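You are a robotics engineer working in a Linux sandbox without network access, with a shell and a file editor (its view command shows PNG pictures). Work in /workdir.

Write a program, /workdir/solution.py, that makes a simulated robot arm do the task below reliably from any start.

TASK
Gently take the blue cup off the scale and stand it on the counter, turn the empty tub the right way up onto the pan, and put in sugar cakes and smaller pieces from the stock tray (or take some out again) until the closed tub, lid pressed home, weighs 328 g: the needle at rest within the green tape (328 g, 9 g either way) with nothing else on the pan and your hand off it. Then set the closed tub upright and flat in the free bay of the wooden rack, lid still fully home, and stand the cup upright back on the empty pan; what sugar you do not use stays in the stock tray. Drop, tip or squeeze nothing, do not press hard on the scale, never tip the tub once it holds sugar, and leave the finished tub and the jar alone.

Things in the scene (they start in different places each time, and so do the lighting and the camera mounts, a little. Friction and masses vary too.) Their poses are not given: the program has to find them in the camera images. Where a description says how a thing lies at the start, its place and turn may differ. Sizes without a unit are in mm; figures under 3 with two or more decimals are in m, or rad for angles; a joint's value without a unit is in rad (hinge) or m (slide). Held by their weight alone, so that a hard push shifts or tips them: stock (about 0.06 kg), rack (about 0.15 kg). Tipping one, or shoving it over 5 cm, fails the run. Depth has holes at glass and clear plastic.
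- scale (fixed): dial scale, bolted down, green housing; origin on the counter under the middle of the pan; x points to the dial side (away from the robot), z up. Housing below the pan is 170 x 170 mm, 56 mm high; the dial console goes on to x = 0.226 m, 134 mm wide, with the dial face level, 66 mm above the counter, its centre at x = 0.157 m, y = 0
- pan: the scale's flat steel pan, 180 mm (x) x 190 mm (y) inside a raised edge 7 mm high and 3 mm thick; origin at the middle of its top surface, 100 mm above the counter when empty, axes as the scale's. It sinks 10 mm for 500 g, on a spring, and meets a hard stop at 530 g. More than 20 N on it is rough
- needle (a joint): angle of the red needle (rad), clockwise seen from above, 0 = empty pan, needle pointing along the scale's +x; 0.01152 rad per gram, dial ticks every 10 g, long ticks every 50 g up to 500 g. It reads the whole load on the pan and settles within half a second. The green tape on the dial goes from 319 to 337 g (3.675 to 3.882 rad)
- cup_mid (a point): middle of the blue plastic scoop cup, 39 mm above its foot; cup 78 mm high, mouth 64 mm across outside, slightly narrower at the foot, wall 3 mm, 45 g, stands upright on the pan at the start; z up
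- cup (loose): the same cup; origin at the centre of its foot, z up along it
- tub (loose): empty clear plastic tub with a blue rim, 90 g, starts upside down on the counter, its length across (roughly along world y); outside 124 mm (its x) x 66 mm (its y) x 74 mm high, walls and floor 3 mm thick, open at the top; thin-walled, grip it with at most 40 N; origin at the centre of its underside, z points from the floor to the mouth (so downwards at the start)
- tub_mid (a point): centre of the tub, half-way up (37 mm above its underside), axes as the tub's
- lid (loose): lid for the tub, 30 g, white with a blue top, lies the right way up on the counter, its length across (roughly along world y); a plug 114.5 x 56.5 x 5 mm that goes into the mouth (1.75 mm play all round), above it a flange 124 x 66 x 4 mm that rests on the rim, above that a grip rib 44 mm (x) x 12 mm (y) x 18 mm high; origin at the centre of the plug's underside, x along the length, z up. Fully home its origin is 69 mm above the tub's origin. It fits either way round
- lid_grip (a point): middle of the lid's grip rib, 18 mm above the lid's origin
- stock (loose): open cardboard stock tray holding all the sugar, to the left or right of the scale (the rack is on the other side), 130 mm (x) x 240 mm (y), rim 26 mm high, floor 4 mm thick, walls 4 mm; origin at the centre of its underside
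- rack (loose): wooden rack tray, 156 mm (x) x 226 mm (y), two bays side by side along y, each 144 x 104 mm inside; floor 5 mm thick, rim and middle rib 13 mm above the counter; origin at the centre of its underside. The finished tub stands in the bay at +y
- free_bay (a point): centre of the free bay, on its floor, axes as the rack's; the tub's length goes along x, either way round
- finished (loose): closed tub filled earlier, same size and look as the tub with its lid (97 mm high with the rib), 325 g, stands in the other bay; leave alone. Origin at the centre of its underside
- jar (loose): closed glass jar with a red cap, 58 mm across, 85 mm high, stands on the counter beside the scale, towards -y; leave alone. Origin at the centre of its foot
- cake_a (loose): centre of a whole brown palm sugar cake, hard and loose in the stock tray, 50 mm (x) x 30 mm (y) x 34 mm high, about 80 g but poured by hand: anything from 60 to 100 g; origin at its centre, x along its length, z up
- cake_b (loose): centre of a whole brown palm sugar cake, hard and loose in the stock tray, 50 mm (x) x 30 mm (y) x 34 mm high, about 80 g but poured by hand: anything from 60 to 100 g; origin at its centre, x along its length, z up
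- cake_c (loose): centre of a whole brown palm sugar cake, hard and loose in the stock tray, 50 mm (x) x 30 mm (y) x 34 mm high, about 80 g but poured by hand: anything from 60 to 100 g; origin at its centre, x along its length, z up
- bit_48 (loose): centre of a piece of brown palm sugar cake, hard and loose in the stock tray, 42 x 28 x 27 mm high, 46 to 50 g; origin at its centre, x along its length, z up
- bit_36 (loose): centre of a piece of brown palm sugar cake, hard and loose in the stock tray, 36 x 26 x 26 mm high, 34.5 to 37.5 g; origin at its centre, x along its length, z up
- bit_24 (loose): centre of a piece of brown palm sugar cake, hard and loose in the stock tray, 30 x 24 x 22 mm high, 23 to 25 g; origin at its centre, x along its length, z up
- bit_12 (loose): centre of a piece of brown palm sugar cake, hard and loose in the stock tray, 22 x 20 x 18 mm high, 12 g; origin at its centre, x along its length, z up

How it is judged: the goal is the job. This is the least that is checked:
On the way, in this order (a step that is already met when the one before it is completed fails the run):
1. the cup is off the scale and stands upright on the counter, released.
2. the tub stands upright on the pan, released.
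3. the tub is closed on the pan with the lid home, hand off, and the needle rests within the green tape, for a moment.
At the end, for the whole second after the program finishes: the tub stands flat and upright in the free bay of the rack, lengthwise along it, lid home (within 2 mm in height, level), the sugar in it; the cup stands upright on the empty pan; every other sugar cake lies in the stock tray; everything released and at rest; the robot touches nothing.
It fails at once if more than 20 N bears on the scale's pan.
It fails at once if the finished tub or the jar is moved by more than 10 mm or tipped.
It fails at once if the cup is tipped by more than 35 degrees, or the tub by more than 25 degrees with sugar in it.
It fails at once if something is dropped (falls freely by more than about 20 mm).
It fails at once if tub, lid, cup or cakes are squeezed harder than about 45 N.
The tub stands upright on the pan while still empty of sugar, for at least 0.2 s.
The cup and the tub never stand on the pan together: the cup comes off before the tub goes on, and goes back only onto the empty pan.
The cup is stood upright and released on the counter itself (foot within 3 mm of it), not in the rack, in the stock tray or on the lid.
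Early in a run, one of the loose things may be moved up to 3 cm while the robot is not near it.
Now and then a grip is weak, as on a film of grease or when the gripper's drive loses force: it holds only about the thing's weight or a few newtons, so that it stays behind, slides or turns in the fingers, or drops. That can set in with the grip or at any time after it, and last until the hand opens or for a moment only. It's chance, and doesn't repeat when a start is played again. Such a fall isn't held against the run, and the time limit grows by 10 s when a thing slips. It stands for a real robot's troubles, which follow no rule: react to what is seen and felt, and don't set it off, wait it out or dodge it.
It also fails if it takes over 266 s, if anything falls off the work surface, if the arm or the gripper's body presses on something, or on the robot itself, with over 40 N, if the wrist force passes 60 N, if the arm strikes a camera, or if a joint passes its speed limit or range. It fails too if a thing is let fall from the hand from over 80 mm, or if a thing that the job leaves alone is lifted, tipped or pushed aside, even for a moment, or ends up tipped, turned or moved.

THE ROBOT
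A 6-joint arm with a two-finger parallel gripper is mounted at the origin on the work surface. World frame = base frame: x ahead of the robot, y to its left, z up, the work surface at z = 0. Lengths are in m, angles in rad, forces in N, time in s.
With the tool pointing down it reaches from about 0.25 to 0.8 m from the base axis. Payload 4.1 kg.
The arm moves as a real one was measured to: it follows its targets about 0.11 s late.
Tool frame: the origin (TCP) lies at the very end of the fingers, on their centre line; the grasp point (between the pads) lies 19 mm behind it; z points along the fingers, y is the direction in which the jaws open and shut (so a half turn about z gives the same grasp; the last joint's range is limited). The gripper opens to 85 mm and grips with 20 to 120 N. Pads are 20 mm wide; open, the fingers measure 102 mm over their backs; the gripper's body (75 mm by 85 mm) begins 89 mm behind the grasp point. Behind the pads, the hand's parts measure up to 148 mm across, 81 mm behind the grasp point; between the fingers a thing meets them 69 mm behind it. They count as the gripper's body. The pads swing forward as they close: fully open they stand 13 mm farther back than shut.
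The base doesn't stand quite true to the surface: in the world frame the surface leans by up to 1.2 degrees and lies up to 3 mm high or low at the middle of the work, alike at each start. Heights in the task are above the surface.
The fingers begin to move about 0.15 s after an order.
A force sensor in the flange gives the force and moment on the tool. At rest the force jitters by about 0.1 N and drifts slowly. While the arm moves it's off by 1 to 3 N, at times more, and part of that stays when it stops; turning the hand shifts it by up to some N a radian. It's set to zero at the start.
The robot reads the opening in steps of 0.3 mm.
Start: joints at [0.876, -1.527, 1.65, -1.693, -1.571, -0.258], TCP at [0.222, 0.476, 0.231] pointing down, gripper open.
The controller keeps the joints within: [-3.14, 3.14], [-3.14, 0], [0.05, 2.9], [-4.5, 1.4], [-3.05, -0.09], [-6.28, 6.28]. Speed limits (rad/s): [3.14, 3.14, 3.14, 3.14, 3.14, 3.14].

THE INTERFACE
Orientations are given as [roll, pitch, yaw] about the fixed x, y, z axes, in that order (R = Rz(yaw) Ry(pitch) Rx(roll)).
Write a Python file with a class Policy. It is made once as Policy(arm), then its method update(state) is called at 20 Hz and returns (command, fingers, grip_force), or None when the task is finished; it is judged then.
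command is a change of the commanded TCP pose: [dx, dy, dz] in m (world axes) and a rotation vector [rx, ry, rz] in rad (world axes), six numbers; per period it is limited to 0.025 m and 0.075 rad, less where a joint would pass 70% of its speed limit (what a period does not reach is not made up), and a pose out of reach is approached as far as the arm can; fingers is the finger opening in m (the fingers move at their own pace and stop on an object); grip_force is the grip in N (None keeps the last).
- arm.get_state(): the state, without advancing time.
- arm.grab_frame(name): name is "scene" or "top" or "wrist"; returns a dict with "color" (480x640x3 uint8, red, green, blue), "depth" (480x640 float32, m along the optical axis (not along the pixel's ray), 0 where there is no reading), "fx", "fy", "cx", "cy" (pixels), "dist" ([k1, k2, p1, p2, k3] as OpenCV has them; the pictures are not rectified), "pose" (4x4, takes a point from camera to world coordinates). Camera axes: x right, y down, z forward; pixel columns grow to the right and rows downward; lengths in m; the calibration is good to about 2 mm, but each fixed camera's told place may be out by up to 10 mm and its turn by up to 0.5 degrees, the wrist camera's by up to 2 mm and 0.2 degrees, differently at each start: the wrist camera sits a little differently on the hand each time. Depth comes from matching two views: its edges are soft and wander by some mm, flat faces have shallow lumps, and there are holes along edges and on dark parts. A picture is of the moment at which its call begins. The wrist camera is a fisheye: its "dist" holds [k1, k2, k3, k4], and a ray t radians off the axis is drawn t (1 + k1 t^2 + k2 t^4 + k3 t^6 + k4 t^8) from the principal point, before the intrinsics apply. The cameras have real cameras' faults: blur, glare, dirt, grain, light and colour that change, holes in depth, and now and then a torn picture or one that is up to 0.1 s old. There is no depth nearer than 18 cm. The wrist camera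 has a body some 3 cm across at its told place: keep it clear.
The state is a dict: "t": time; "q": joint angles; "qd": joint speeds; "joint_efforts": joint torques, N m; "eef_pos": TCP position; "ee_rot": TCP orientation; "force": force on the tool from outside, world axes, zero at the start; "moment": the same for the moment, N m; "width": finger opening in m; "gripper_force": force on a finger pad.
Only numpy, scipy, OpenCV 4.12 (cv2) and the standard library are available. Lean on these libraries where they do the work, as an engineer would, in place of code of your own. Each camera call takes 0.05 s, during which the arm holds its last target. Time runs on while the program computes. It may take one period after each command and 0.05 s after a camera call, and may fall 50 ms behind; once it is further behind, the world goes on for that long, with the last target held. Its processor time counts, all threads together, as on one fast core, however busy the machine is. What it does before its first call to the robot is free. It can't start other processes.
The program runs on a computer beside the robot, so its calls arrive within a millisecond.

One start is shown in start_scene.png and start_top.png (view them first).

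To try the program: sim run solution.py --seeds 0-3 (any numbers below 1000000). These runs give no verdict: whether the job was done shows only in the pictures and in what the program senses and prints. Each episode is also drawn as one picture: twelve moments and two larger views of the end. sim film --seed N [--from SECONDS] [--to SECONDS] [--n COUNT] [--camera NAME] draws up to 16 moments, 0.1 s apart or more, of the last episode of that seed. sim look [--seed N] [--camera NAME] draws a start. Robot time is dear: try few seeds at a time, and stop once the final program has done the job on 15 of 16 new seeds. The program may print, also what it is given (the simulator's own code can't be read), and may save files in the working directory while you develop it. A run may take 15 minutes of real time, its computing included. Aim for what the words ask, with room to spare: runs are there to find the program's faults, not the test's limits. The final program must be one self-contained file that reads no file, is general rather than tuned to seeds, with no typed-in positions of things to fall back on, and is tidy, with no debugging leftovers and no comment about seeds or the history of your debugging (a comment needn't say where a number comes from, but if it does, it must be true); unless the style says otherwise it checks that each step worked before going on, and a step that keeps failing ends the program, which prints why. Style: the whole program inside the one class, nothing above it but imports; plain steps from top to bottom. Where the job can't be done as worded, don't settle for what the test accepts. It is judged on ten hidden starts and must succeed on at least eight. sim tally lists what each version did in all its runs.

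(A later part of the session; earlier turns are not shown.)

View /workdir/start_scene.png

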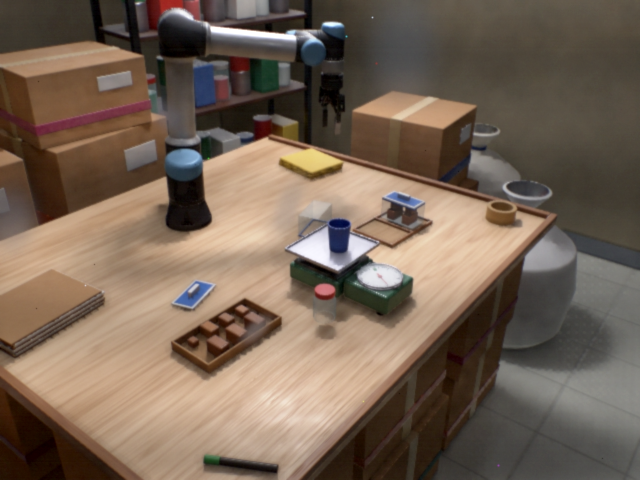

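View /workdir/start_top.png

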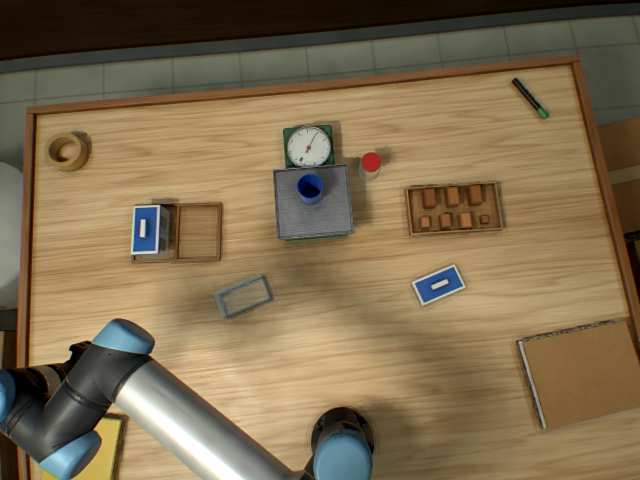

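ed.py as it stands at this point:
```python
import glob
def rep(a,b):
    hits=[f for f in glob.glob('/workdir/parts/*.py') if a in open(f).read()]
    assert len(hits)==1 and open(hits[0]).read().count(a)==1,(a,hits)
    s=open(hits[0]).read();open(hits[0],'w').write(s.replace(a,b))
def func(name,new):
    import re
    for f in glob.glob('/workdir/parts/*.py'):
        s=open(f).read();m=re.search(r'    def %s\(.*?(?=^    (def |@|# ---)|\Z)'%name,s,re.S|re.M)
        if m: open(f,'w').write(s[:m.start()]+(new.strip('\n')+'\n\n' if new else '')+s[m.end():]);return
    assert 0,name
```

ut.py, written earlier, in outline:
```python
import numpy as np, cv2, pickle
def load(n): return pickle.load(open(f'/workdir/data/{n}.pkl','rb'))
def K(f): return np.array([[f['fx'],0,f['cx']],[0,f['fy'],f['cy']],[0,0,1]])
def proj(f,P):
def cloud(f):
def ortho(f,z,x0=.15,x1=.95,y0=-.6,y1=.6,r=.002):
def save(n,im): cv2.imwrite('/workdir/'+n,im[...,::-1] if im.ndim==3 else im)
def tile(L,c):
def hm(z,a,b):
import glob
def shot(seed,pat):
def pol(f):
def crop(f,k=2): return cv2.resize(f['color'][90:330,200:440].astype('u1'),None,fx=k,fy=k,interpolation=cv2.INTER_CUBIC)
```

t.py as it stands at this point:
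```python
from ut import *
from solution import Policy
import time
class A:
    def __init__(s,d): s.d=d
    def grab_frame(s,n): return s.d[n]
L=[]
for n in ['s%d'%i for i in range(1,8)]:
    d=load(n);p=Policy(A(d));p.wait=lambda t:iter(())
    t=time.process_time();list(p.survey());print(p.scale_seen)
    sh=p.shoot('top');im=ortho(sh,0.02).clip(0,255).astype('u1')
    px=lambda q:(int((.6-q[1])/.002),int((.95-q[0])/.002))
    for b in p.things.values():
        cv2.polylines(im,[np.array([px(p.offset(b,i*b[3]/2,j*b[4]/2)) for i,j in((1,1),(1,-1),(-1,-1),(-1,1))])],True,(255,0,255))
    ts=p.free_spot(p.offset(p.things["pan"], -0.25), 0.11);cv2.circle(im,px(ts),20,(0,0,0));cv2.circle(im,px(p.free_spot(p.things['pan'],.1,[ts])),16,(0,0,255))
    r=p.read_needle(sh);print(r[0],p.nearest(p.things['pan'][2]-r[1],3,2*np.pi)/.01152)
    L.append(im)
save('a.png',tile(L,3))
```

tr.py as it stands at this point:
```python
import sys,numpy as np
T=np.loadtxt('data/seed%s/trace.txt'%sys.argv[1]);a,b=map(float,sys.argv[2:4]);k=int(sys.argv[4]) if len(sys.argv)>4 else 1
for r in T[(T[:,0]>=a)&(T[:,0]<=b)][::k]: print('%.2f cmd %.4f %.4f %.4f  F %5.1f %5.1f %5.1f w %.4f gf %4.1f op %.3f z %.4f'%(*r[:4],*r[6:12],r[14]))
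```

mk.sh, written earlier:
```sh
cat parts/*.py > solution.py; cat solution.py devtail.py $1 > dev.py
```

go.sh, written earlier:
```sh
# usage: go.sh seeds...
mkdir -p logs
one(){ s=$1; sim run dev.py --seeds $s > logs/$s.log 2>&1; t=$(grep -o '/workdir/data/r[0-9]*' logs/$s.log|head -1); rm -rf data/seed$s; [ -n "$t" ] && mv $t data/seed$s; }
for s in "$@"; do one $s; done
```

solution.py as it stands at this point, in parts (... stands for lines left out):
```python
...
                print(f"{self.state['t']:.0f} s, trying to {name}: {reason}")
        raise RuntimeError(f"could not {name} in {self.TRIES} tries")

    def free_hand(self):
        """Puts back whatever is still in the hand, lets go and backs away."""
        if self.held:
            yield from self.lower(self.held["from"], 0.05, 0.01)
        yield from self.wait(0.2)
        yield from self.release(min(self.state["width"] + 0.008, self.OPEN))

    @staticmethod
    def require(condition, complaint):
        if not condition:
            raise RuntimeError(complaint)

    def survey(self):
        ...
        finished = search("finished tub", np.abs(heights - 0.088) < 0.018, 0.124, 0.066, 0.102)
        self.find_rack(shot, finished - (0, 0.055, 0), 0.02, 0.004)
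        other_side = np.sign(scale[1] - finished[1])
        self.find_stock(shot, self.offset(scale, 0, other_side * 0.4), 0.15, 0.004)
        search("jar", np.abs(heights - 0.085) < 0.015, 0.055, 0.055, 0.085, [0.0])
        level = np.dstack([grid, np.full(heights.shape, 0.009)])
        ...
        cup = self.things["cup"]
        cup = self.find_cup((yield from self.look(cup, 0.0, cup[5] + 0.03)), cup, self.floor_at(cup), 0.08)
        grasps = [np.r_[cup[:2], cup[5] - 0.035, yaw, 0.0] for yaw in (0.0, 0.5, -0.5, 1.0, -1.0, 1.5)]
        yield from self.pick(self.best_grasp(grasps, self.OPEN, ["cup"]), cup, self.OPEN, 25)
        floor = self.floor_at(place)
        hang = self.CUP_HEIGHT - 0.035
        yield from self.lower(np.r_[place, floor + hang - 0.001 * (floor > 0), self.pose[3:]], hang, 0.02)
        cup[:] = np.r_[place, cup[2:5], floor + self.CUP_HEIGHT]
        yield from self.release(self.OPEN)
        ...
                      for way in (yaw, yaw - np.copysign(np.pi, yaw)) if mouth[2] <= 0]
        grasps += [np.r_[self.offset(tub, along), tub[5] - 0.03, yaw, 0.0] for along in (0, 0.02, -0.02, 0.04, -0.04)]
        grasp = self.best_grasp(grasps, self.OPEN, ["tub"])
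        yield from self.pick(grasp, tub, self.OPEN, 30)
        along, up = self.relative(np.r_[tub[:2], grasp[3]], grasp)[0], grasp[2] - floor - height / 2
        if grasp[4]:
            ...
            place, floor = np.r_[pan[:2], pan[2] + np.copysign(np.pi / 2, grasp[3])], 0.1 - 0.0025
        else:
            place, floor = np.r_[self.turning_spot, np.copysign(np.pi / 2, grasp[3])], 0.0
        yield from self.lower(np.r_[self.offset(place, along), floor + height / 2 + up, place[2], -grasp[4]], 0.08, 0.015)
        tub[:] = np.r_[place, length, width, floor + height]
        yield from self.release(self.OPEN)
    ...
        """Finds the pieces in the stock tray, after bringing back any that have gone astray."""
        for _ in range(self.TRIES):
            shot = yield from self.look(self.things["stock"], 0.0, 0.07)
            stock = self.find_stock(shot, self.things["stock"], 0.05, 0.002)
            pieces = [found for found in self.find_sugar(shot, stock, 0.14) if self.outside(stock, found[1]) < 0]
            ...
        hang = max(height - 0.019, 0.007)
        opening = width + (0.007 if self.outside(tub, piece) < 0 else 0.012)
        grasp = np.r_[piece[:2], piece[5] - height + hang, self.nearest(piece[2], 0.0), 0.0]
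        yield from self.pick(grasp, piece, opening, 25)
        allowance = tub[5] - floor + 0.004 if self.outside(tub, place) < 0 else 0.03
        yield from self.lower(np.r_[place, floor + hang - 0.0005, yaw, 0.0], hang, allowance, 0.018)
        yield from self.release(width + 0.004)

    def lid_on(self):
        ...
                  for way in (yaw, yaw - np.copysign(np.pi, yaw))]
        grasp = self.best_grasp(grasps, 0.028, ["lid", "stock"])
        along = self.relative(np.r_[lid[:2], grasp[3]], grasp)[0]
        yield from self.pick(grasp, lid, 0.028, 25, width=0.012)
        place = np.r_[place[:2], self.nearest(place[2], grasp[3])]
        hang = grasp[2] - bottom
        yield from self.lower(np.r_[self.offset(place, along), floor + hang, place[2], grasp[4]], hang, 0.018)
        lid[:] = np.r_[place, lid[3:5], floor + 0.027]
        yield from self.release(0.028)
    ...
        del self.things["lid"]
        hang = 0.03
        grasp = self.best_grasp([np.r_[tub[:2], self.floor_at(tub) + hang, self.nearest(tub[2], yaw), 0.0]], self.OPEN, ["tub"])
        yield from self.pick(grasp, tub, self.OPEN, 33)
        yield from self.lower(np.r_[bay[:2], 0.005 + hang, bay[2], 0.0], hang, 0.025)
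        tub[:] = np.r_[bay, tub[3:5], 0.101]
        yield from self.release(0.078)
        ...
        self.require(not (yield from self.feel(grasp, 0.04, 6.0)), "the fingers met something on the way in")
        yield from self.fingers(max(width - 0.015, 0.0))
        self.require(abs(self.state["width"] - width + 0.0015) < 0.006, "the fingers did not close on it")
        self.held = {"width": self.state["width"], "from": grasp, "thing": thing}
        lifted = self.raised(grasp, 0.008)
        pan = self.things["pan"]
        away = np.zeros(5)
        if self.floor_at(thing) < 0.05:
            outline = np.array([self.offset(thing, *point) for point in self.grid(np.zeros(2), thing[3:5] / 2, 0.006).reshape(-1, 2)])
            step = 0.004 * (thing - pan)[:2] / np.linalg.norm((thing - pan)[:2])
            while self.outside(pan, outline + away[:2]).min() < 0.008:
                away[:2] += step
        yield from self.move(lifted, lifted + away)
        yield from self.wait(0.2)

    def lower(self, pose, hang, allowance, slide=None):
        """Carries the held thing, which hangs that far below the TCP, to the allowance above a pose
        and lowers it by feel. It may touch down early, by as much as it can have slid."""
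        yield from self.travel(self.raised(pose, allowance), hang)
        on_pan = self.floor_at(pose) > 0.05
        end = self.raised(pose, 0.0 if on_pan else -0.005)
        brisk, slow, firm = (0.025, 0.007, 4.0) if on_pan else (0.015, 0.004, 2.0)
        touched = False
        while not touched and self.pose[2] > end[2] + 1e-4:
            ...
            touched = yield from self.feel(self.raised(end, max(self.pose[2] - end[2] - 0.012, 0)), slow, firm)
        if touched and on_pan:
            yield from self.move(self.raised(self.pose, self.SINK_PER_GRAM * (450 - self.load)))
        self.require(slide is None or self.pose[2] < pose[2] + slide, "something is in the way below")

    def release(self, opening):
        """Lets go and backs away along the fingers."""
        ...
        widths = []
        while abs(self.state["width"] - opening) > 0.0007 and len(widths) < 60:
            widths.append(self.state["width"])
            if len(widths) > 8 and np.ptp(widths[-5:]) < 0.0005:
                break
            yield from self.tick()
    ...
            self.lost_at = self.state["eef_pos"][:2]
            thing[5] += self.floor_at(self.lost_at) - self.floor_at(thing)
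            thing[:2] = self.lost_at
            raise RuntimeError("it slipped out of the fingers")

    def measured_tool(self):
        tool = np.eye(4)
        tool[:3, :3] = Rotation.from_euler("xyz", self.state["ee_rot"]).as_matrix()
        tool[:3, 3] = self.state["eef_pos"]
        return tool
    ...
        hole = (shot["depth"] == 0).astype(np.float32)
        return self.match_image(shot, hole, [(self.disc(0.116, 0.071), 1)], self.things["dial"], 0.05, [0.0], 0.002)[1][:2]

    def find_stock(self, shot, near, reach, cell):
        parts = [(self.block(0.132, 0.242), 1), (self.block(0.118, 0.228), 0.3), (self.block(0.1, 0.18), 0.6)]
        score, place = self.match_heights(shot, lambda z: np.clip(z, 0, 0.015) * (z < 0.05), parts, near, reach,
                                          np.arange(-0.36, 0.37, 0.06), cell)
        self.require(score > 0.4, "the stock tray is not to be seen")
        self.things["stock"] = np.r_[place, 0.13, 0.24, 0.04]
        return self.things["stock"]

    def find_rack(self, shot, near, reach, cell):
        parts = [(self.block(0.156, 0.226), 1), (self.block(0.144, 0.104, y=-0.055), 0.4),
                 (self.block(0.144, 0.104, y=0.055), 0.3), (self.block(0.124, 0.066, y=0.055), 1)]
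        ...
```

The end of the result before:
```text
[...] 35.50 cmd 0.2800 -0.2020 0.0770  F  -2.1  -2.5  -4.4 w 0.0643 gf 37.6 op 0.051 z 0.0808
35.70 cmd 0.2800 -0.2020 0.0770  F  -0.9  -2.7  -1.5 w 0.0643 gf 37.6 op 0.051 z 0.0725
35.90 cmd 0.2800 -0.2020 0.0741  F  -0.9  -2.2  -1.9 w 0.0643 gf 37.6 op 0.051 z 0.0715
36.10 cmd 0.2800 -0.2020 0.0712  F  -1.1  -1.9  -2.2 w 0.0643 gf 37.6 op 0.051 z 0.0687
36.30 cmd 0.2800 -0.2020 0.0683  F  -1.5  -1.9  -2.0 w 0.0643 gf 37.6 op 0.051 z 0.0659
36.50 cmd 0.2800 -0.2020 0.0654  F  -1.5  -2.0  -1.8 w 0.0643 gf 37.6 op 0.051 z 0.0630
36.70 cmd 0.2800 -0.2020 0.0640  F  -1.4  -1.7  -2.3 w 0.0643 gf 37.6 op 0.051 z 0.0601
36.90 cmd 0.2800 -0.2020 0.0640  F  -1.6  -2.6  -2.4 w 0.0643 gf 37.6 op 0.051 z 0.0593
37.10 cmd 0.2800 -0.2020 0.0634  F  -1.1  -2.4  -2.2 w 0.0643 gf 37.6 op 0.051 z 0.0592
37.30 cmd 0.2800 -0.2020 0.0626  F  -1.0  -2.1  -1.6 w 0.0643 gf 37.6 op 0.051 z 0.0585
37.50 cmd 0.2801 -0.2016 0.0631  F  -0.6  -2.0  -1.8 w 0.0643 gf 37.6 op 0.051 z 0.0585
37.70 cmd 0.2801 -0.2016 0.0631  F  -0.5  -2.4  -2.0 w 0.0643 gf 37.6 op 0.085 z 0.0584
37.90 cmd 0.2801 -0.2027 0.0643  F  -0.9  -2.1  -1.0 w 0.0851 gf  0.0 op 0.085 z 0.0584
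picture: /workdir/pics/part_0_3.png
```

View /workdir/pics/part_0_3.png

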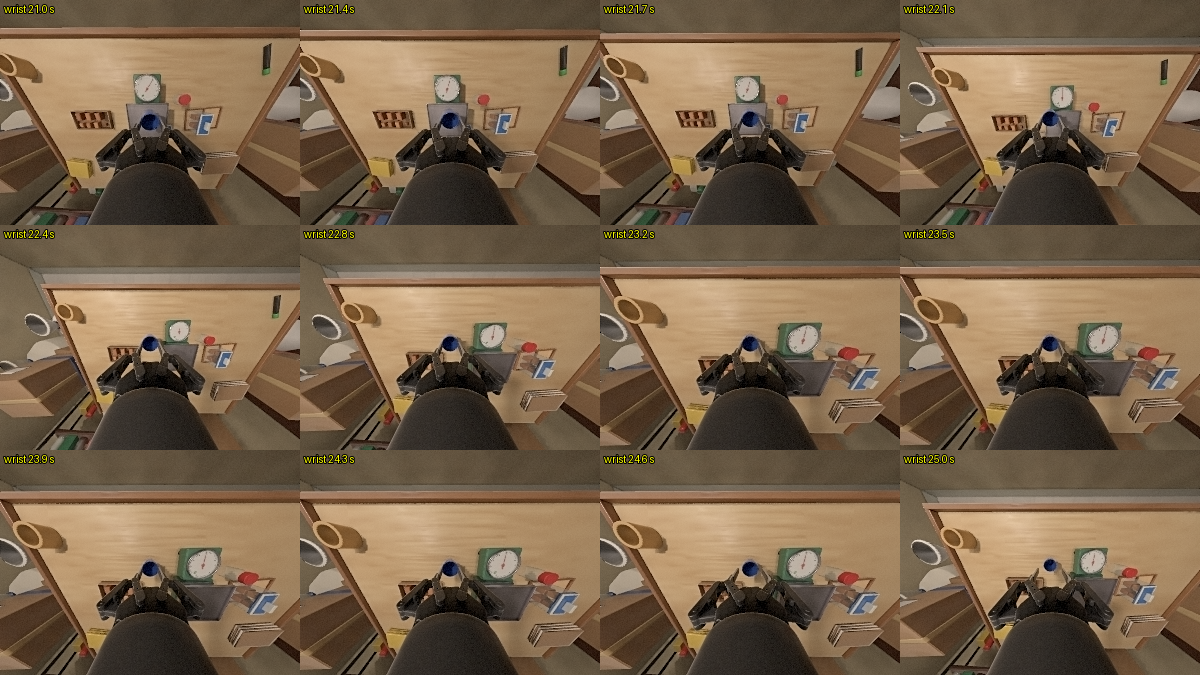

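```bash
cd /workdir; python3 - <<'E'
from ed import *
rep('(thing - pan)[:2] / np.linalg.norm((thing - pan)[:2])','(thing[:2] - pan[:2]) / np.linalg.norm(thing[:2] - pan[:2])')
rep('''            raise RuntimeError("it slipped out of the fingers")
''','''            raise RuntimeError("it slipped out of the fingers")
        if self.held and self.state["gripper_force"] < 0.4 * self.grip_force and not self.held["weak"]:
            self.held["weak"] = True
            self.require(np.linalg.norm((self.pose - self.held["from"])[:2]) > 0.005, "the grip is weak")
''')
rep('"thing": thing}','"thing": thing, "weak": False}')
func('free_hand','''
    def free_hand(self):
        """Puts back whatever is still in the hand, lets go and backs away."""
        if self.held:
            home = self.held["from"]
            if np.linalg.norm((self.pose - home)[:2]) > 0.01:
                yield from self.travel(self.raised(home, 0.04), 0.07)
            yield from self.lower(home)
        yield from self.wait(0.2)
        yield from self.release(min(self.state["width"] + 0.012, self.OPEN))
''')
rep('''    def lower(self, pose, hang, allowance, slide=None):
        """Carries the held thing, which hangs that far below the TCP, to the allowance above a pose
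        and lowers it by feel. It may touch down early, by as much as it can have slid."""
        yield from self.travel(self.raised(pose, allowance), hang)
''','''    def set_down(self, pose, hang, allowance):
        """Carries the held thing, which hangs that far below the TCP, to the allowance above a pose
        and lowers it. The allowance covers how far it can have slid in the fingers."""
        yield from self.travel(self.raised(pose, allowance), hang)
        yield from self.lower(pose)

    def lower(self, pose):
        """Lowers the held thing by feel until it stands. The pan gives way and is felt only at its
        stop, so there the hand goes by height, and eases off if it does feel the stop."""
''')
rep('''        self.require(slide is None or self.pose[2] < pose[2] + slide, "something is in the way below")
''','')
rep('''self.lower(np.r_[place, floor + hang - 0.0005, yaw, 0.0], hang, allowance, 0.018)
''','''self.set_down(np.r_[place, floor + hang - 0.0005, yaw, 0.0], hang, allowance)
        self.require(self.pose[2] < floor + height, "something is in the way below")
''')
rep('self.lower(np.r_[place, floor + hang - 0.001 * (floor > 0), self.pose[3:]], hang, 0.02)','self.set_down(np.r_[place, floor + hang - 0.001 * (floor > 0), self.pose[3:]], hang + 0.01, 0.032)')
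rep('self.lower(np.r_[self.offset(place, along), floor + height / 2 + up, place[2], -grasp[4]], 0.08, 0.015)','self.set_down(np.r_[self.offset(place, along), floor + height / 2 + up, place[2], -grasp[4]], 0.08, 0.035)')
rep('self.lower(np.r_[self.offset(place, along), floor + hang, place[2], grasp[4]], hang, 0.018)','self.set_down(np.r_[self.offset(place, along), floor + hang, place[2], grasp[4]], hang, 0.024)')
rep('self.lower(np.r_[bay[:2], 0.005 + hang, bay[2], 0.0], hang, 0.025)','self.set_down(np.r_[bay[:2], 0.005 + hang, bay[2], 0.0], hang + 0.01, 0.044)')
rep('(0.015, 0.004, 2.0)','(0.018, 0.004, 2.0)')
rep('cup, self.OPEN, 25','cup, self.OPEN, 20');rep('tub, self.OPEN, 30','tub, self.OPEN, 27');rep('tub, self.OPEN, 33','tub, self.OPEN, 27')
rep('opening, 25)','opening, 20)');rep('0.028, 25,','0.028, 20,')
rep('''            if len(widths) > 8 and np.ptp(widths[-5:]) < 0.0005:''','''            if len(widths) > 6 and np.ptp(widths[-3:]) < 0.0005:''')
func('find_stock','''
    def find_stock(self, shot, near, reach, cell):
        parts = [(self.block(0.131, 0.241), 1), (self.block(0.119, 0.229), 0)]
        score, place = self.match_heights(shot, lambda z: ndimage.white_tophat(np.clip(z, 0.004, 0.016), 5), parts,
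                                          near, reach, np.arange(-0.36, 0.37, 0.04), cell)
        self.require(score > 0.4, "the stock tray is not to be seen")
        self.things["stock"] = np.r_[place, 0.13, 0.24, 0.04]
        return self.things["stock"]
''')
E
sh mk.sh; cat > t.py <<'E'
from ut import *
from dev import Policy,_Base
class A:
    def __init__(s,d): s.d=d
    def grab_frame(s,n): return s.d.get(n,s.d['top'])
Policy.shoot=_Base.shoot
for n in ['s%d'%i for i in range(8)]+['e9','e11']:
    d=load(n);p=Policy(A(d));p.wait=lambda t:iter(());p.state={'t':0};list(p.survey())
E
python3 t.py | grep stock; sh go.sh 3; grep -v read_needle logs/3.log
```

```text
0.0 find_stock 0.81 [ 0.5475  0.37   -0.1142  0.13    0.24    0.04  ]
0.0 find_stock 0.77 [ 0.4868 -0.2525  0.0154  0.13    0.24    0.04  ]
0.0 find_stock 0.76 [ 0.4891  0.4453 -0.0746  0.13    0.24    0.04  ]
0.0 find_stock 0.77 [0.4932 0.3786 0.006  0.13   0.24   0.04  ]
0.0 find_stock 0.80 [ 0.5021 -0.3284 -0.0181  0.13    0.24    0.04  ]
0.0 find_stock 0.79 [ 0.5329  0.3771 -0.0649  0.13    0.24    0.04  ]
0.0 find_stock 0.77 [0.4915 0.4222 0.0847 0.13   0.24   0.04  ]
0.0 find_stock 0.79 [ 0.4695 -0.3201 -0.0361  0.13    0.24    0.04  ]
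0.0 find_stock 0.79 [ 0.5337  0.3573 -0.1054  0.13    0.24    0.04  ]
0.0 find_stock 0.77 [ 0.4845 -0.2689 -0.0036  0.13    0.24    0.04  ]
seed 3: ran (147.69 s, 1.74 s of it while the program computed)
  peaks (forces smoothed over 0.04 s; joint_speed as a share of its limit): {'wrist_N': 14.76, 'joint_speed': 0.69}
  printed:
    TAG /workdir/data/r263589
    0.1 find_scale 0.95 [0.527  0.0014 0.0062]
    0.1 find_rack 0.88 [ 0.4973 -0.3655  0.0747  0.156   0.226   0.013 ]
    0.1 find_stock 0.78 [0.4923 0.3776 0.0057 0.13   0.24   0.04  ]
    4.1 find_lid 0.95 [ 0.4171 -0.1185  1.8634  0.124   0.066   0.0276]
    8.8 find_lid 0.96 [ 0.4175 -0.1213  1.8591  0.124   0.066   0.0276]
    17.2 find_scale 0.85 [ 0.5324 -0.0083  0.0146]
    17.2 calibrate -> None pose [0.4471 0.0013 0.2107 0.     0.    ] w 0.0851 gf 0.0 {'wrist': array([-0.0014, -0.0002,  0.0007]), 'top': array([ 0.0131, -0.0105,  0.    ]), 'scene': array([ 0.0169, -0.0126,  0.    ])}
    17.9 find_cup 0.99 [ 0.565  -0.0199  0.      0.064   0.064   0.1771]
    21.1 pick -> None pose [ 0.565  -0.0199  0.1501  0.      0.    ] w 0.0607 gf 23.0 
    25.8 lower -> None pose [0.6721 0.2    0.0439 0.     0.    ] w 0.0609 gf 22.6 
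    27.6 find_cup 0.96 [0.6761 0.2033 0.     0.064  0.064  0.078 ]
    27.6 weigh -> -0.41634541735725733 pose [0.5921 0.2    0.11   0.     0.    ] w 0.0851 gf 0.0 
    30.3 find_tub 0.94 (array([0.3763, 0.1582, 1.7961, 0.124 , 0.066 , 0.074 ]), array([-0., -0., -1.]))
    34.0 pick -> None pose [ 0.3763  0.1582  0.059  -1.3455 -0.7854] w 0.0648 gf 29.9 
    40.0 lower -> None pose [ 0.2801 -0.2016  0.0626 -1.5708  0.7854] w 0.0643 gf 38.2 
    42.6 find_tub 0.63 (array([ 0.2807, -0.1805,  1.5648,  0.074 ,  0.066 ,  0.124 ]), array([1., 0., 0.]))
    46.4 pick -> None pose [ 0.2808 -0.1665  0.068  -1.5768 -0.7854] w 0.0645 gf 29.9 
    51.4 lower -> None pose [ 0.5324 -0.0063  0.1485 -1.5562  0.7854] w 0.0645 gf 30.2 
    54.8 find_tub 0.45 (array([ 0.5335, -0.0085,  1.5802,  0.124 ,  0.066 ,  0.174 ]), array([0., 0., 1.]))
    54.8 weigh -> 89.63173287420689 pose [ 0.4524 -0.0083  0.2115  0.      0.    ] w 0.0851 gf 0.0 
    54.8 find_rim 0.89 [ 0.5332 -0.009   1.5808  0.124   0.066   0.1722]
    56.2 weigh -> 89.50823785905106 pose [ 0.4532 -0.009   0.2     0.      0.    ] w 0.0851 gf 0.0 
    56.2 find_rim 0.91 [ 0.5333 -0.009   1.5789  0.124   0.066   0.1722]
    59.0 find_stock 0.75 [0.5031 0.3664 0.0018 0.13   0.24   0.04  ]
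    59.0 choose_sugar 0.98 (80, array([0.5344, 0.3673, 3.0897, 0.05  , 0.03  , 0.0383, 0.034 ]), (np.float64(-0.023000000000000003), 0.0, np.float64(0.003)))
    62.2 pick -> None pose [ 0.5344  0.3673  0.0273 -0.0519  0.    ] w 0.0288 gf 20.3 
    68.4 lower -> None pose [ 0.5335 -0.032   0.1141  0.0081  0.    ] w 0.0288 gf 20.4 
    70.3 weigh -> 179.77597146743264 pose [ 0.4533 -0.009   0.2     0.      0.    ] w 0.0339 gf 0.0 
    70.3 find_rim 0.90 [ 0.5334 -0.0091  1.5805  0.124   0.066   0.1704]
    73.1 find_stock 0.71 [0.5035 0.3663 0.005  0.13   0.24   0.04  ]
    73.1 choose_sugar 0.98 (80, array([0.5347, 0.4275, 0.0005, 0.05  , 0.03  , 0.0383, 0.034 ]), (np.float64(0.02299999999999996), 0.0, np.float64(0.003)))
    76.3 pick -> None pose [0.5347 0.4275 0.0273 0.0005 0.    ] w 0.0288 gf 20.5 
    82.6 lower -> None pose [0.5332 0.0139 0.1123 0.0097 0.    ] w 0.0288 gf 20.6 
    84.5 weigh -> 269.91594215718277 pose [ 0.4534 -0.0091  0.2     0.      0.    ] w 0.0339 gf 0.0 
    84.5 find_rim 0.81 [ 0.5334 -0.0092  1.581   0.124   0.066   0.1686]
    87.3 find_stock 0.79 [0.5033 0.3665 0.0022 0.13   0.24   0.04  ]
    87.3 choose_sugar 0.98 (24, array([0.4692, 0.4455, 3.1038, 0.03  , 0.024 , 0.0264, 0.022 ]), (np.float64(-0.023000000000000003), 0.0, np.float64(0.03757936723639316)))
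    90.4 pick -> None pose [ 0.4692  0.4455  0.0194 -0.0378  0.    ] w 0.0226 gf 20.9 
    95.5 lower -> None pose [ 0.5337 -0.0322  0.1382  0.0102  0.    ] w 0.0226 gf 21.0 
    97.3 weigh -> 293.24543351449154 pose [ 0.4534 -0.0092  0.2     0.      0.    ] w 0.0280 gf 0.0 
    97.3 find_rim 0.81 [ 0.5335 -0.0093  1.5804  0.124   0.066   0.1681]
    100.1 find_stock 0.79 [0.5034 0.3662 0.0043 0.13   0.24   0.04  ]
    104.8 find_lid 0.96 [ 0.4188 -0.119   1.8626  0.124   0.066   0.0276]
    108.9 pick -> None pose [ 0.4039 -0.1434  0.0288  1.8626 -0.8   ] w 0.0100 gf 22.8 
    112.4 lower -> None pose [ 0.5336 -0.0173  0.1812  1.5804 -0.8   ] w 0.0100 gf 22.9 
    115.7 weigh -> 323.3583779454656 pose [ 0.4535 -0.0093  0.22    0.      0.    ] w 0.0280 gf 0.0 
    115.7 find_lid 0.97 [ 0.5344 -0.0093  1.5844  0.124   0.066   0.19  ]
    115.7 check_closed 0.97 0.0005284078543082707
    The closed tub weighs 323.4 g.
    118.6 find_rack 0.86 [ 0.5086 -0.3758  0.0984  0.156   0.226   0.013 ]
    122.1 find_lid 0.97 [ 0.5338 -0.0086  1.5827  0.124   0.066   0.1901]
    122.1 check_closed 0.97 0.0006121579883753793
    125.3 pick -> None pose [ 0.5338 -0.0086  0.1315 -1.5589  0.    ] w 0.0650 gf 36.9 
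    132.0 lower -> None pose [ 0.5141 -0.4299  0.0357  0.0984  0.    ] w 0.0650 gf 37.0 
    134.0 find_lid 0.97 [ 0.5152 -0.4296  0.0969  0.124   0.066   0.1016]
    134.0 check_closed 0.97 0.0005877605914678369
    134.0 weigh -> -0.08950010216076773 pose [ 0.434  -0.4305  0.1301  0.      0.    ] w 0.0779 gf 0.0 
    137.4 find_cup 0.96 [0.6764 0.2034 0.     0.064  0.064  0.078 ]
    140.5 pick -> None pose [0.6764 0.2034 0.051  0.     0.    ] w 0.0609 gf 21.8 
    144.3 lower -> None pose [ 0.5324 -0.0083  0.142   0.      0.    ] w 0.0609 gf 21.9 
    146.2 find_cup 0.99 [ 0.5328 -0.0086  0.      0.064   0.064   0.178 ]
    Done at 146 s.
    146.2 END
seed 3 drawn, picture: /workdir/pics/film_18_3.png
1 run
```

View /workdir/pics/film_18_3.png

```bash
cd /workdir; python3 tr.py 3 33.2 34.7 2; echo; python3 tr.py 3 124.3 126 2; echo;  python3 tr.py 3 24.8 26.2 2;echo; python3 tr.py 3 111.4 112.9 2; grep read_needle logs/3.log | awk '{printf "%s %s %s | ", $1,$4,$5; if (NR%3==2) print ""}'; python3 -c "
from ut import *
F=[shot(3,n+'*wrist') for n in ('070','084','097','115')]
save('a.png',tile([crop(f) for f in F]+[dcrop(f,.09,.2) for f in F],4))"
```

View /workdir/a.png

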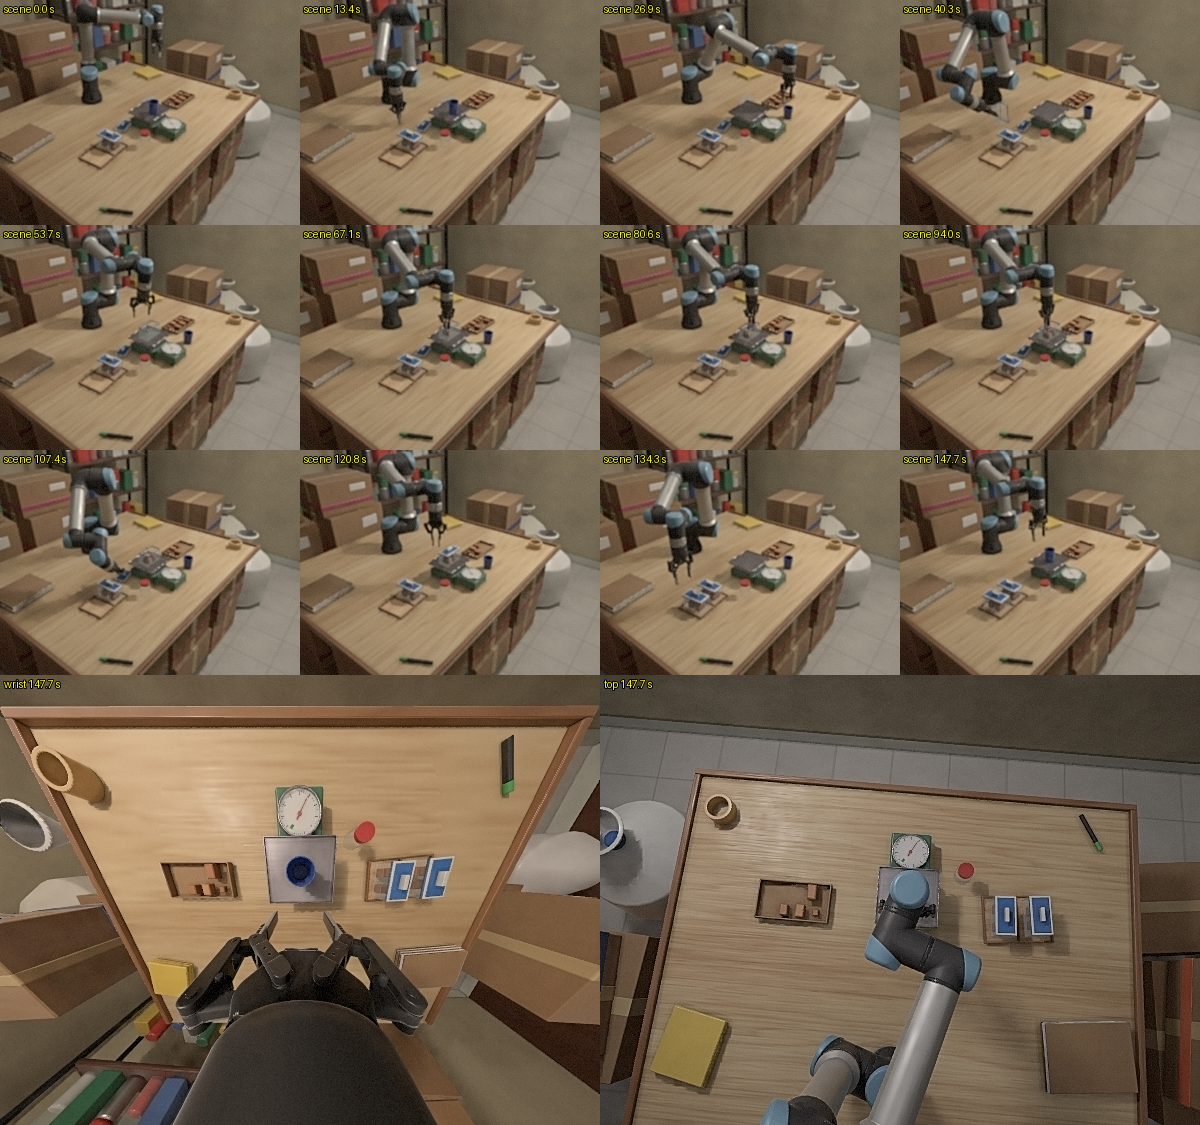

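```text
33.20 cmd 0.3763 0.1582 0.0510  F  -1.2  -1.7   0.3 w 0.0851 gf  0.0 op 0.051 z 0.0451
33.30 cmd 0.3763 0.1582 0.0510  F  -0.9  -1.4   0.1 w 0.0792 gf  0.0 op 0.051 z 0.0451
33.40 cmd 0.3763 0.1582 0.0510  F  -8.0   4.5  17.4 w 0.0650 gf 26.4 op 0.051 z 0.0451
33.50 cmd 0.3763 0.1582 0.0521  F  -3.1  -0.2   5.6 w 0.0648 gf 28.9 op 0.051 z 0.0453
33.60 cmd 0.3763 0.1582 0.0577  F  -1.4  -1.8  -1.5 w 0.0648 gf 29.9 op 0.051 z 0.0456
33.70 cmd 0.3763 0.1582 0.0590  F  -1.0  -1.4  -1.2 w 0.0648 gf 29.9 op 0.051 z 0.0489
33.80 cmd 0.3763 0.1582 0.0590  F  -0.6  -2.1  -0.7 w 0.0648 gf 29.9 op 0.051 z 0.0521
33.90 cmd 0.3763 0.1582 0.0590  F  -1.1  -1.9  -1.0 w 0.0648 gf 29.9 op 0.051 z 0.0529
34.00 cmd 0.3763 0.1582 0.0660  F  -0.9  -2.1  -1.4 w 0.0648 gf 26.5 op 0.051 z 0.0530
34.10 cmd 0.3763 0.1582 0.0858  F  -0.4  -2.1  -2.9 w 0.0643 gf 38.1 op 0.051 z 0.0563
34.20 cmd 0.3763 0.1582 0.1147  F  -0.9  -3.0  -2.7 w 0.0643 gf 38.1 op 0.051 z 0.0695
34.30 cmd 0.3763 0.1582 0.1474  F   0.1  -2.6  -2.1 w 0.0643 gf 38.1 op 0.051 z 0.0932
34.40 cmd 0.3763 0.1582 0.1780  F  -1.7  -2.8  -1.8 w 0.0643 gf 38.1 op 0.051 z 0.1235
34.50 cmd 0.3762 0.1581 0.2007  F  -1.5  -1.6  -0.3 w 0.0643 gf 38.1 op 0.051 z 0.1550
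34.60 cmd 0.3753 0.1544 0.2115  F  -0.7  -1.5  -0.1 w 0.0643 gf 38.1 op 0.051 z 0.1818
34.70 cmd 0.3730 0.1458 0.2120  F  -0.6  -1.2   1.1 w 0.0643 gf 38.1 op 0.051 z 0.1988

124.33 cmd 0.5338 -0.0086 0.1235  F  -0.5  -3.5   0.1 w 0.0851 gf  0.0 op 0.085 z 0.1260
124.43 cmd 0.5338 -0.0086 0.1235  F  -1.2  -2.4  -0.4 w 0.0851 gf  0.0 op 0.085 z 0.1223
124.53 cmd 0.5338 -0.0086 0.1235  F  -1.0  -2.2  -0.3 w 0.0851 gf  0.0 op 0.051 z 0.1205
124.63 cmd 0.5338 -0.0086 0.1235  F  -1.7  -2.2  -1.0 w 0.0851 gf  0.0 op 0.051 z 0.1202
124.73 cmd 0.5338 -0.0086 0.1235  F  -1.1  -2.3  -1.0 w 0.0717 gf  0.0 op 0.051 z 0.1202
124.83 cmd 0.5338 -0.0086 0.1235  F  -2.0  -2.4  -0.9 w 0.0650 gf 37.2 op 0.051 z 0.1202
124.93 cmd 0.5338 -0.0086 0.1274  F  -1.5  -2.1  -1.1 w 0.0650 gf 37.3 op 0.051 z 0.1202
125.03 cmd 0.5338 -0.0086 0.1315  F  -0.3  -2.8  -2.6 w 0.0650 gf 37.1 op 0.051 z 0.1219
125.13 cmd 0.5338 -0.0086 0.1315  F  -1.8  -1.8  -3.4 w 0.0650 gf 36.9 op 0.051 z 0.1259
125.23 cmd 0.5338 -0.0086 0.1315  F  -1.4  -1.7  -4.4 w 0.0650 gf 36.9 op 0.051 z 0.1276
125.33 cmd 0.5338 -0.0086 0.1331  F  -1.3  -2.3  -4.7 w 0.0650 gf 36.9 op 0.051 z 0.1279
125.43 cmd 0.5338 -0.0086 0.1441  F  -1.5  -2.3  -5.8 w 0.0650 gf 36.9 op 0.051 z 0.1285
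125.53 cmd 0.5338 -0.0086 0.1597  F  -0.5  -2.2  -5.2 w 0.0650 gf 36.8 op 0.051 z 0.1347
125.63 cmd 0.5337 -0.0104 0.1705  F  -1.8  -2.6  -4.4 w 0.0650 gf 36.9 op 0.051 z 0.1477
125.73 cmd 0.5335 -0.0155 0.1720  F  -0.9  -1.2  -3.3 w 0.0650 gf 36.9 op 0.051 z 0.1609
125.83 cmd 0.5331 -0.0239 0.1720  F  -0.9  -1.3  -3.2 w 0.0650 gf 36.9 op 0.051 z 0.1672
125.93 cmd 0.5325 -0.0355 0.1720  F  -0.5  -1.2  -3.9 w 0.0650 gf 36.9 op 0.051 z 0.1683

24.80 cmd 0.6720 0.2000 0.0450  F   0.3  -1.8  -1.7 w 0.0609 gf 22.6 op 0.049 z 0.0426
24.90 cmd 0.6720 0.2000 0.0450  F   0.2  -1.4  -1.2 w 0.0609 gf 22.6 op 0.049 z 0.0418
25.00 cmd 0.6720 0.2000 0.0450  F   0.1  -1.4  -1.2 w 0.0609 gf 22.6 op 0.049 z 0.0417
25.10 cmd 0.6720 0.2000 0.0448  F   0.2  -1.2  -1.0 w 0.0609 gf 22.6 op 0.049 z 0.0416
25.20 cmd 0.6720 0.2000 0.0444  F  -0.0  -1.1  -1.0 w 0.0609 gf 22.6 op 0.049 z 0.0416
25.30 cmd 0.6720 0.2000 0.0440  F   0.2  -1.1  -1.2 w 0.0609 gf 22.6 op 0.049 z 0.0413
25.40 cmd 0.6720 0.2000 0.0436  F   0.1  -1.4  -1.1 w 0.0609 gf 22.6 op 0.049 z 0.0409
25.50 cmd 0.6720 0.2000 0.0432  F   0.1  -1.4  -0.2 w 0.0609 gf 22.7 op 0.049 z 0.0405
25.60 cmd 0.6721 0.2000 0.0441  F   0.3  -1.4   0.9 w 0.0609 gf 22.8 op 0.049 z 0.0404
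25.70 cmd 0.6721 0.2000 0.0439  F   0.2  -1.9  -1.0 w 0.0609 gf 22.6 op 0.049 z 0.0406
25.80 cmd 0.6721 0.2000 0.0439  F   0.3  -1.5  -1.0 w 0.0609 gf 22.6 op 0.085 z 0.0406
25.90 cmd 0.6721 0.2000 0.0439  F   0.3  -1.7  -0.8 w 0.0609 gf 22.6 op 0.085 z 0.0405
26.00 cmd 0.6721 0.2000 0.0439  F   0.4  -1.5  -0.6 w 0.0743 gf  0.0 op 0.085 z 0.0405
26.10 cmd 0.6721 0.2000 0.0455  F   0.5  -1.4  -0.9 w 0.0848 gf  0.0 op 0.085 z 0.0406
26.20 cmd 0.6721 0.2000 0.0573  F   0.3  -1.5  -1.7 w 0.0851 gf  0.0 op 0.085 z 0.0412

111.43 cmd 0.5336 -0.0173 0.1869  F   0.2   0.1  -0.4 w 0.0100 gf 22.8 op 0.000 z 0.1874
111.53 cmd 0.5336 -0.0173 0.1844  F  -0.5  -0.0   0.5 w 0.0100 gf 22.8 op 0.000 z 0.1849
111.63 cmd 0.5336 -0.0173 0.1832  F  -1.0   0.4  -0.2 w 0.0100 gf 22.8 op 0.000 z 0.1825
111.73 cmd 0.5336 -0.0173 0.1832  F  -0.2   0.2   0.2 w 0.0100 gf 22.8 op 0.000 z 0.1805
111.83 cmd 0.5336 -0.0173 0.1832  F   0.2   0.6   1.1 w 0.0100 gf 22.8 op 0.000 z 0.1800
111.93 cmd 0.5336 -0.0173 0.1832  F   0.2   0.4   1.1 w 0.0100 gf 22.8 op 0.000 z 0.1799
112.03 cmd 0.5336 -0.0173 0.1825  F  -0.2   0.9   1.1 w 0.0100 gf 22.8 op 0.000 z 0.1799
112.13 cmd 0.5336 -0.0173 0.1819  F  -0.5   0.4   1.1 w 0.0100 gf 22.9 op 0.000 z 0.1796
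112.23 cmd 0.5336 -0.0173 0.1812  F  -0.4   0.2   1.0 w 0.0100 gf 22.9 op 0.000 z 0.1790
112.33 cmd 0.5336 -0.0173 0.1812  F  -0.8   0.5   1.5 w 0.0100 gf 22.9 op 0.000 z 0.1783
112.43 cmd 0.5336 -0.0173 0.1812  F  -0.4   0.1   1.5 w 0.0100 gf 22.9 op 0.028 z 0.1780
112.53 cmd 0.5336 -0.0173 0.1812  F  -0.6   0.0   1.5 w 0.0100 gf 22.9 op 0.028 z 0.1780
112.63 cmd 0.5336 -0.0173 0.1812  F  -0.3   0.3   0.6 w 0.0234 gf  0.0 op 0.028 z 0.1779
112.73 cmd 0.5336 -0.0217 0.1856  F  -0.3   0.4   0.2 w 0.0280 gf  0.0 op 0.028 z 0.1780
112.83 cmd 0.5337 -0.0332 0.1967  F  -1.1   1.0  -0.7 w 0.0280 gf  0.0 op 0.028 z 0.1800
27.6 0.95 -0.4 | 27.6 0.83 5.9 | 
54.8 0.95 89.9 | 54.8 0.90 88.7 | 54.8 0.91 89.8 | 
56.2 0.94 89.9 | 56.2 0.90 88.5 | 56.2 0.92 89.5 | 
70.3 0.94 179.7 | 70.3 0.80 167.1 | 70.3 0.90 179.9 | 
84.5 0.92 269.9 | 84.5 0.82 271.1 | 84.5 0.92 269.6 | 
97.3 0.94 293.4 | 97.3 0.84 300.1 | 97.3 0.92 293.0 | 
115.7 0.94 323.2 | 115.7 0.90 323.0 | 115.7 0.91 324.0 | 
134.0 0.95 -0.1 | 134.0 0.84 -0.1 |
```

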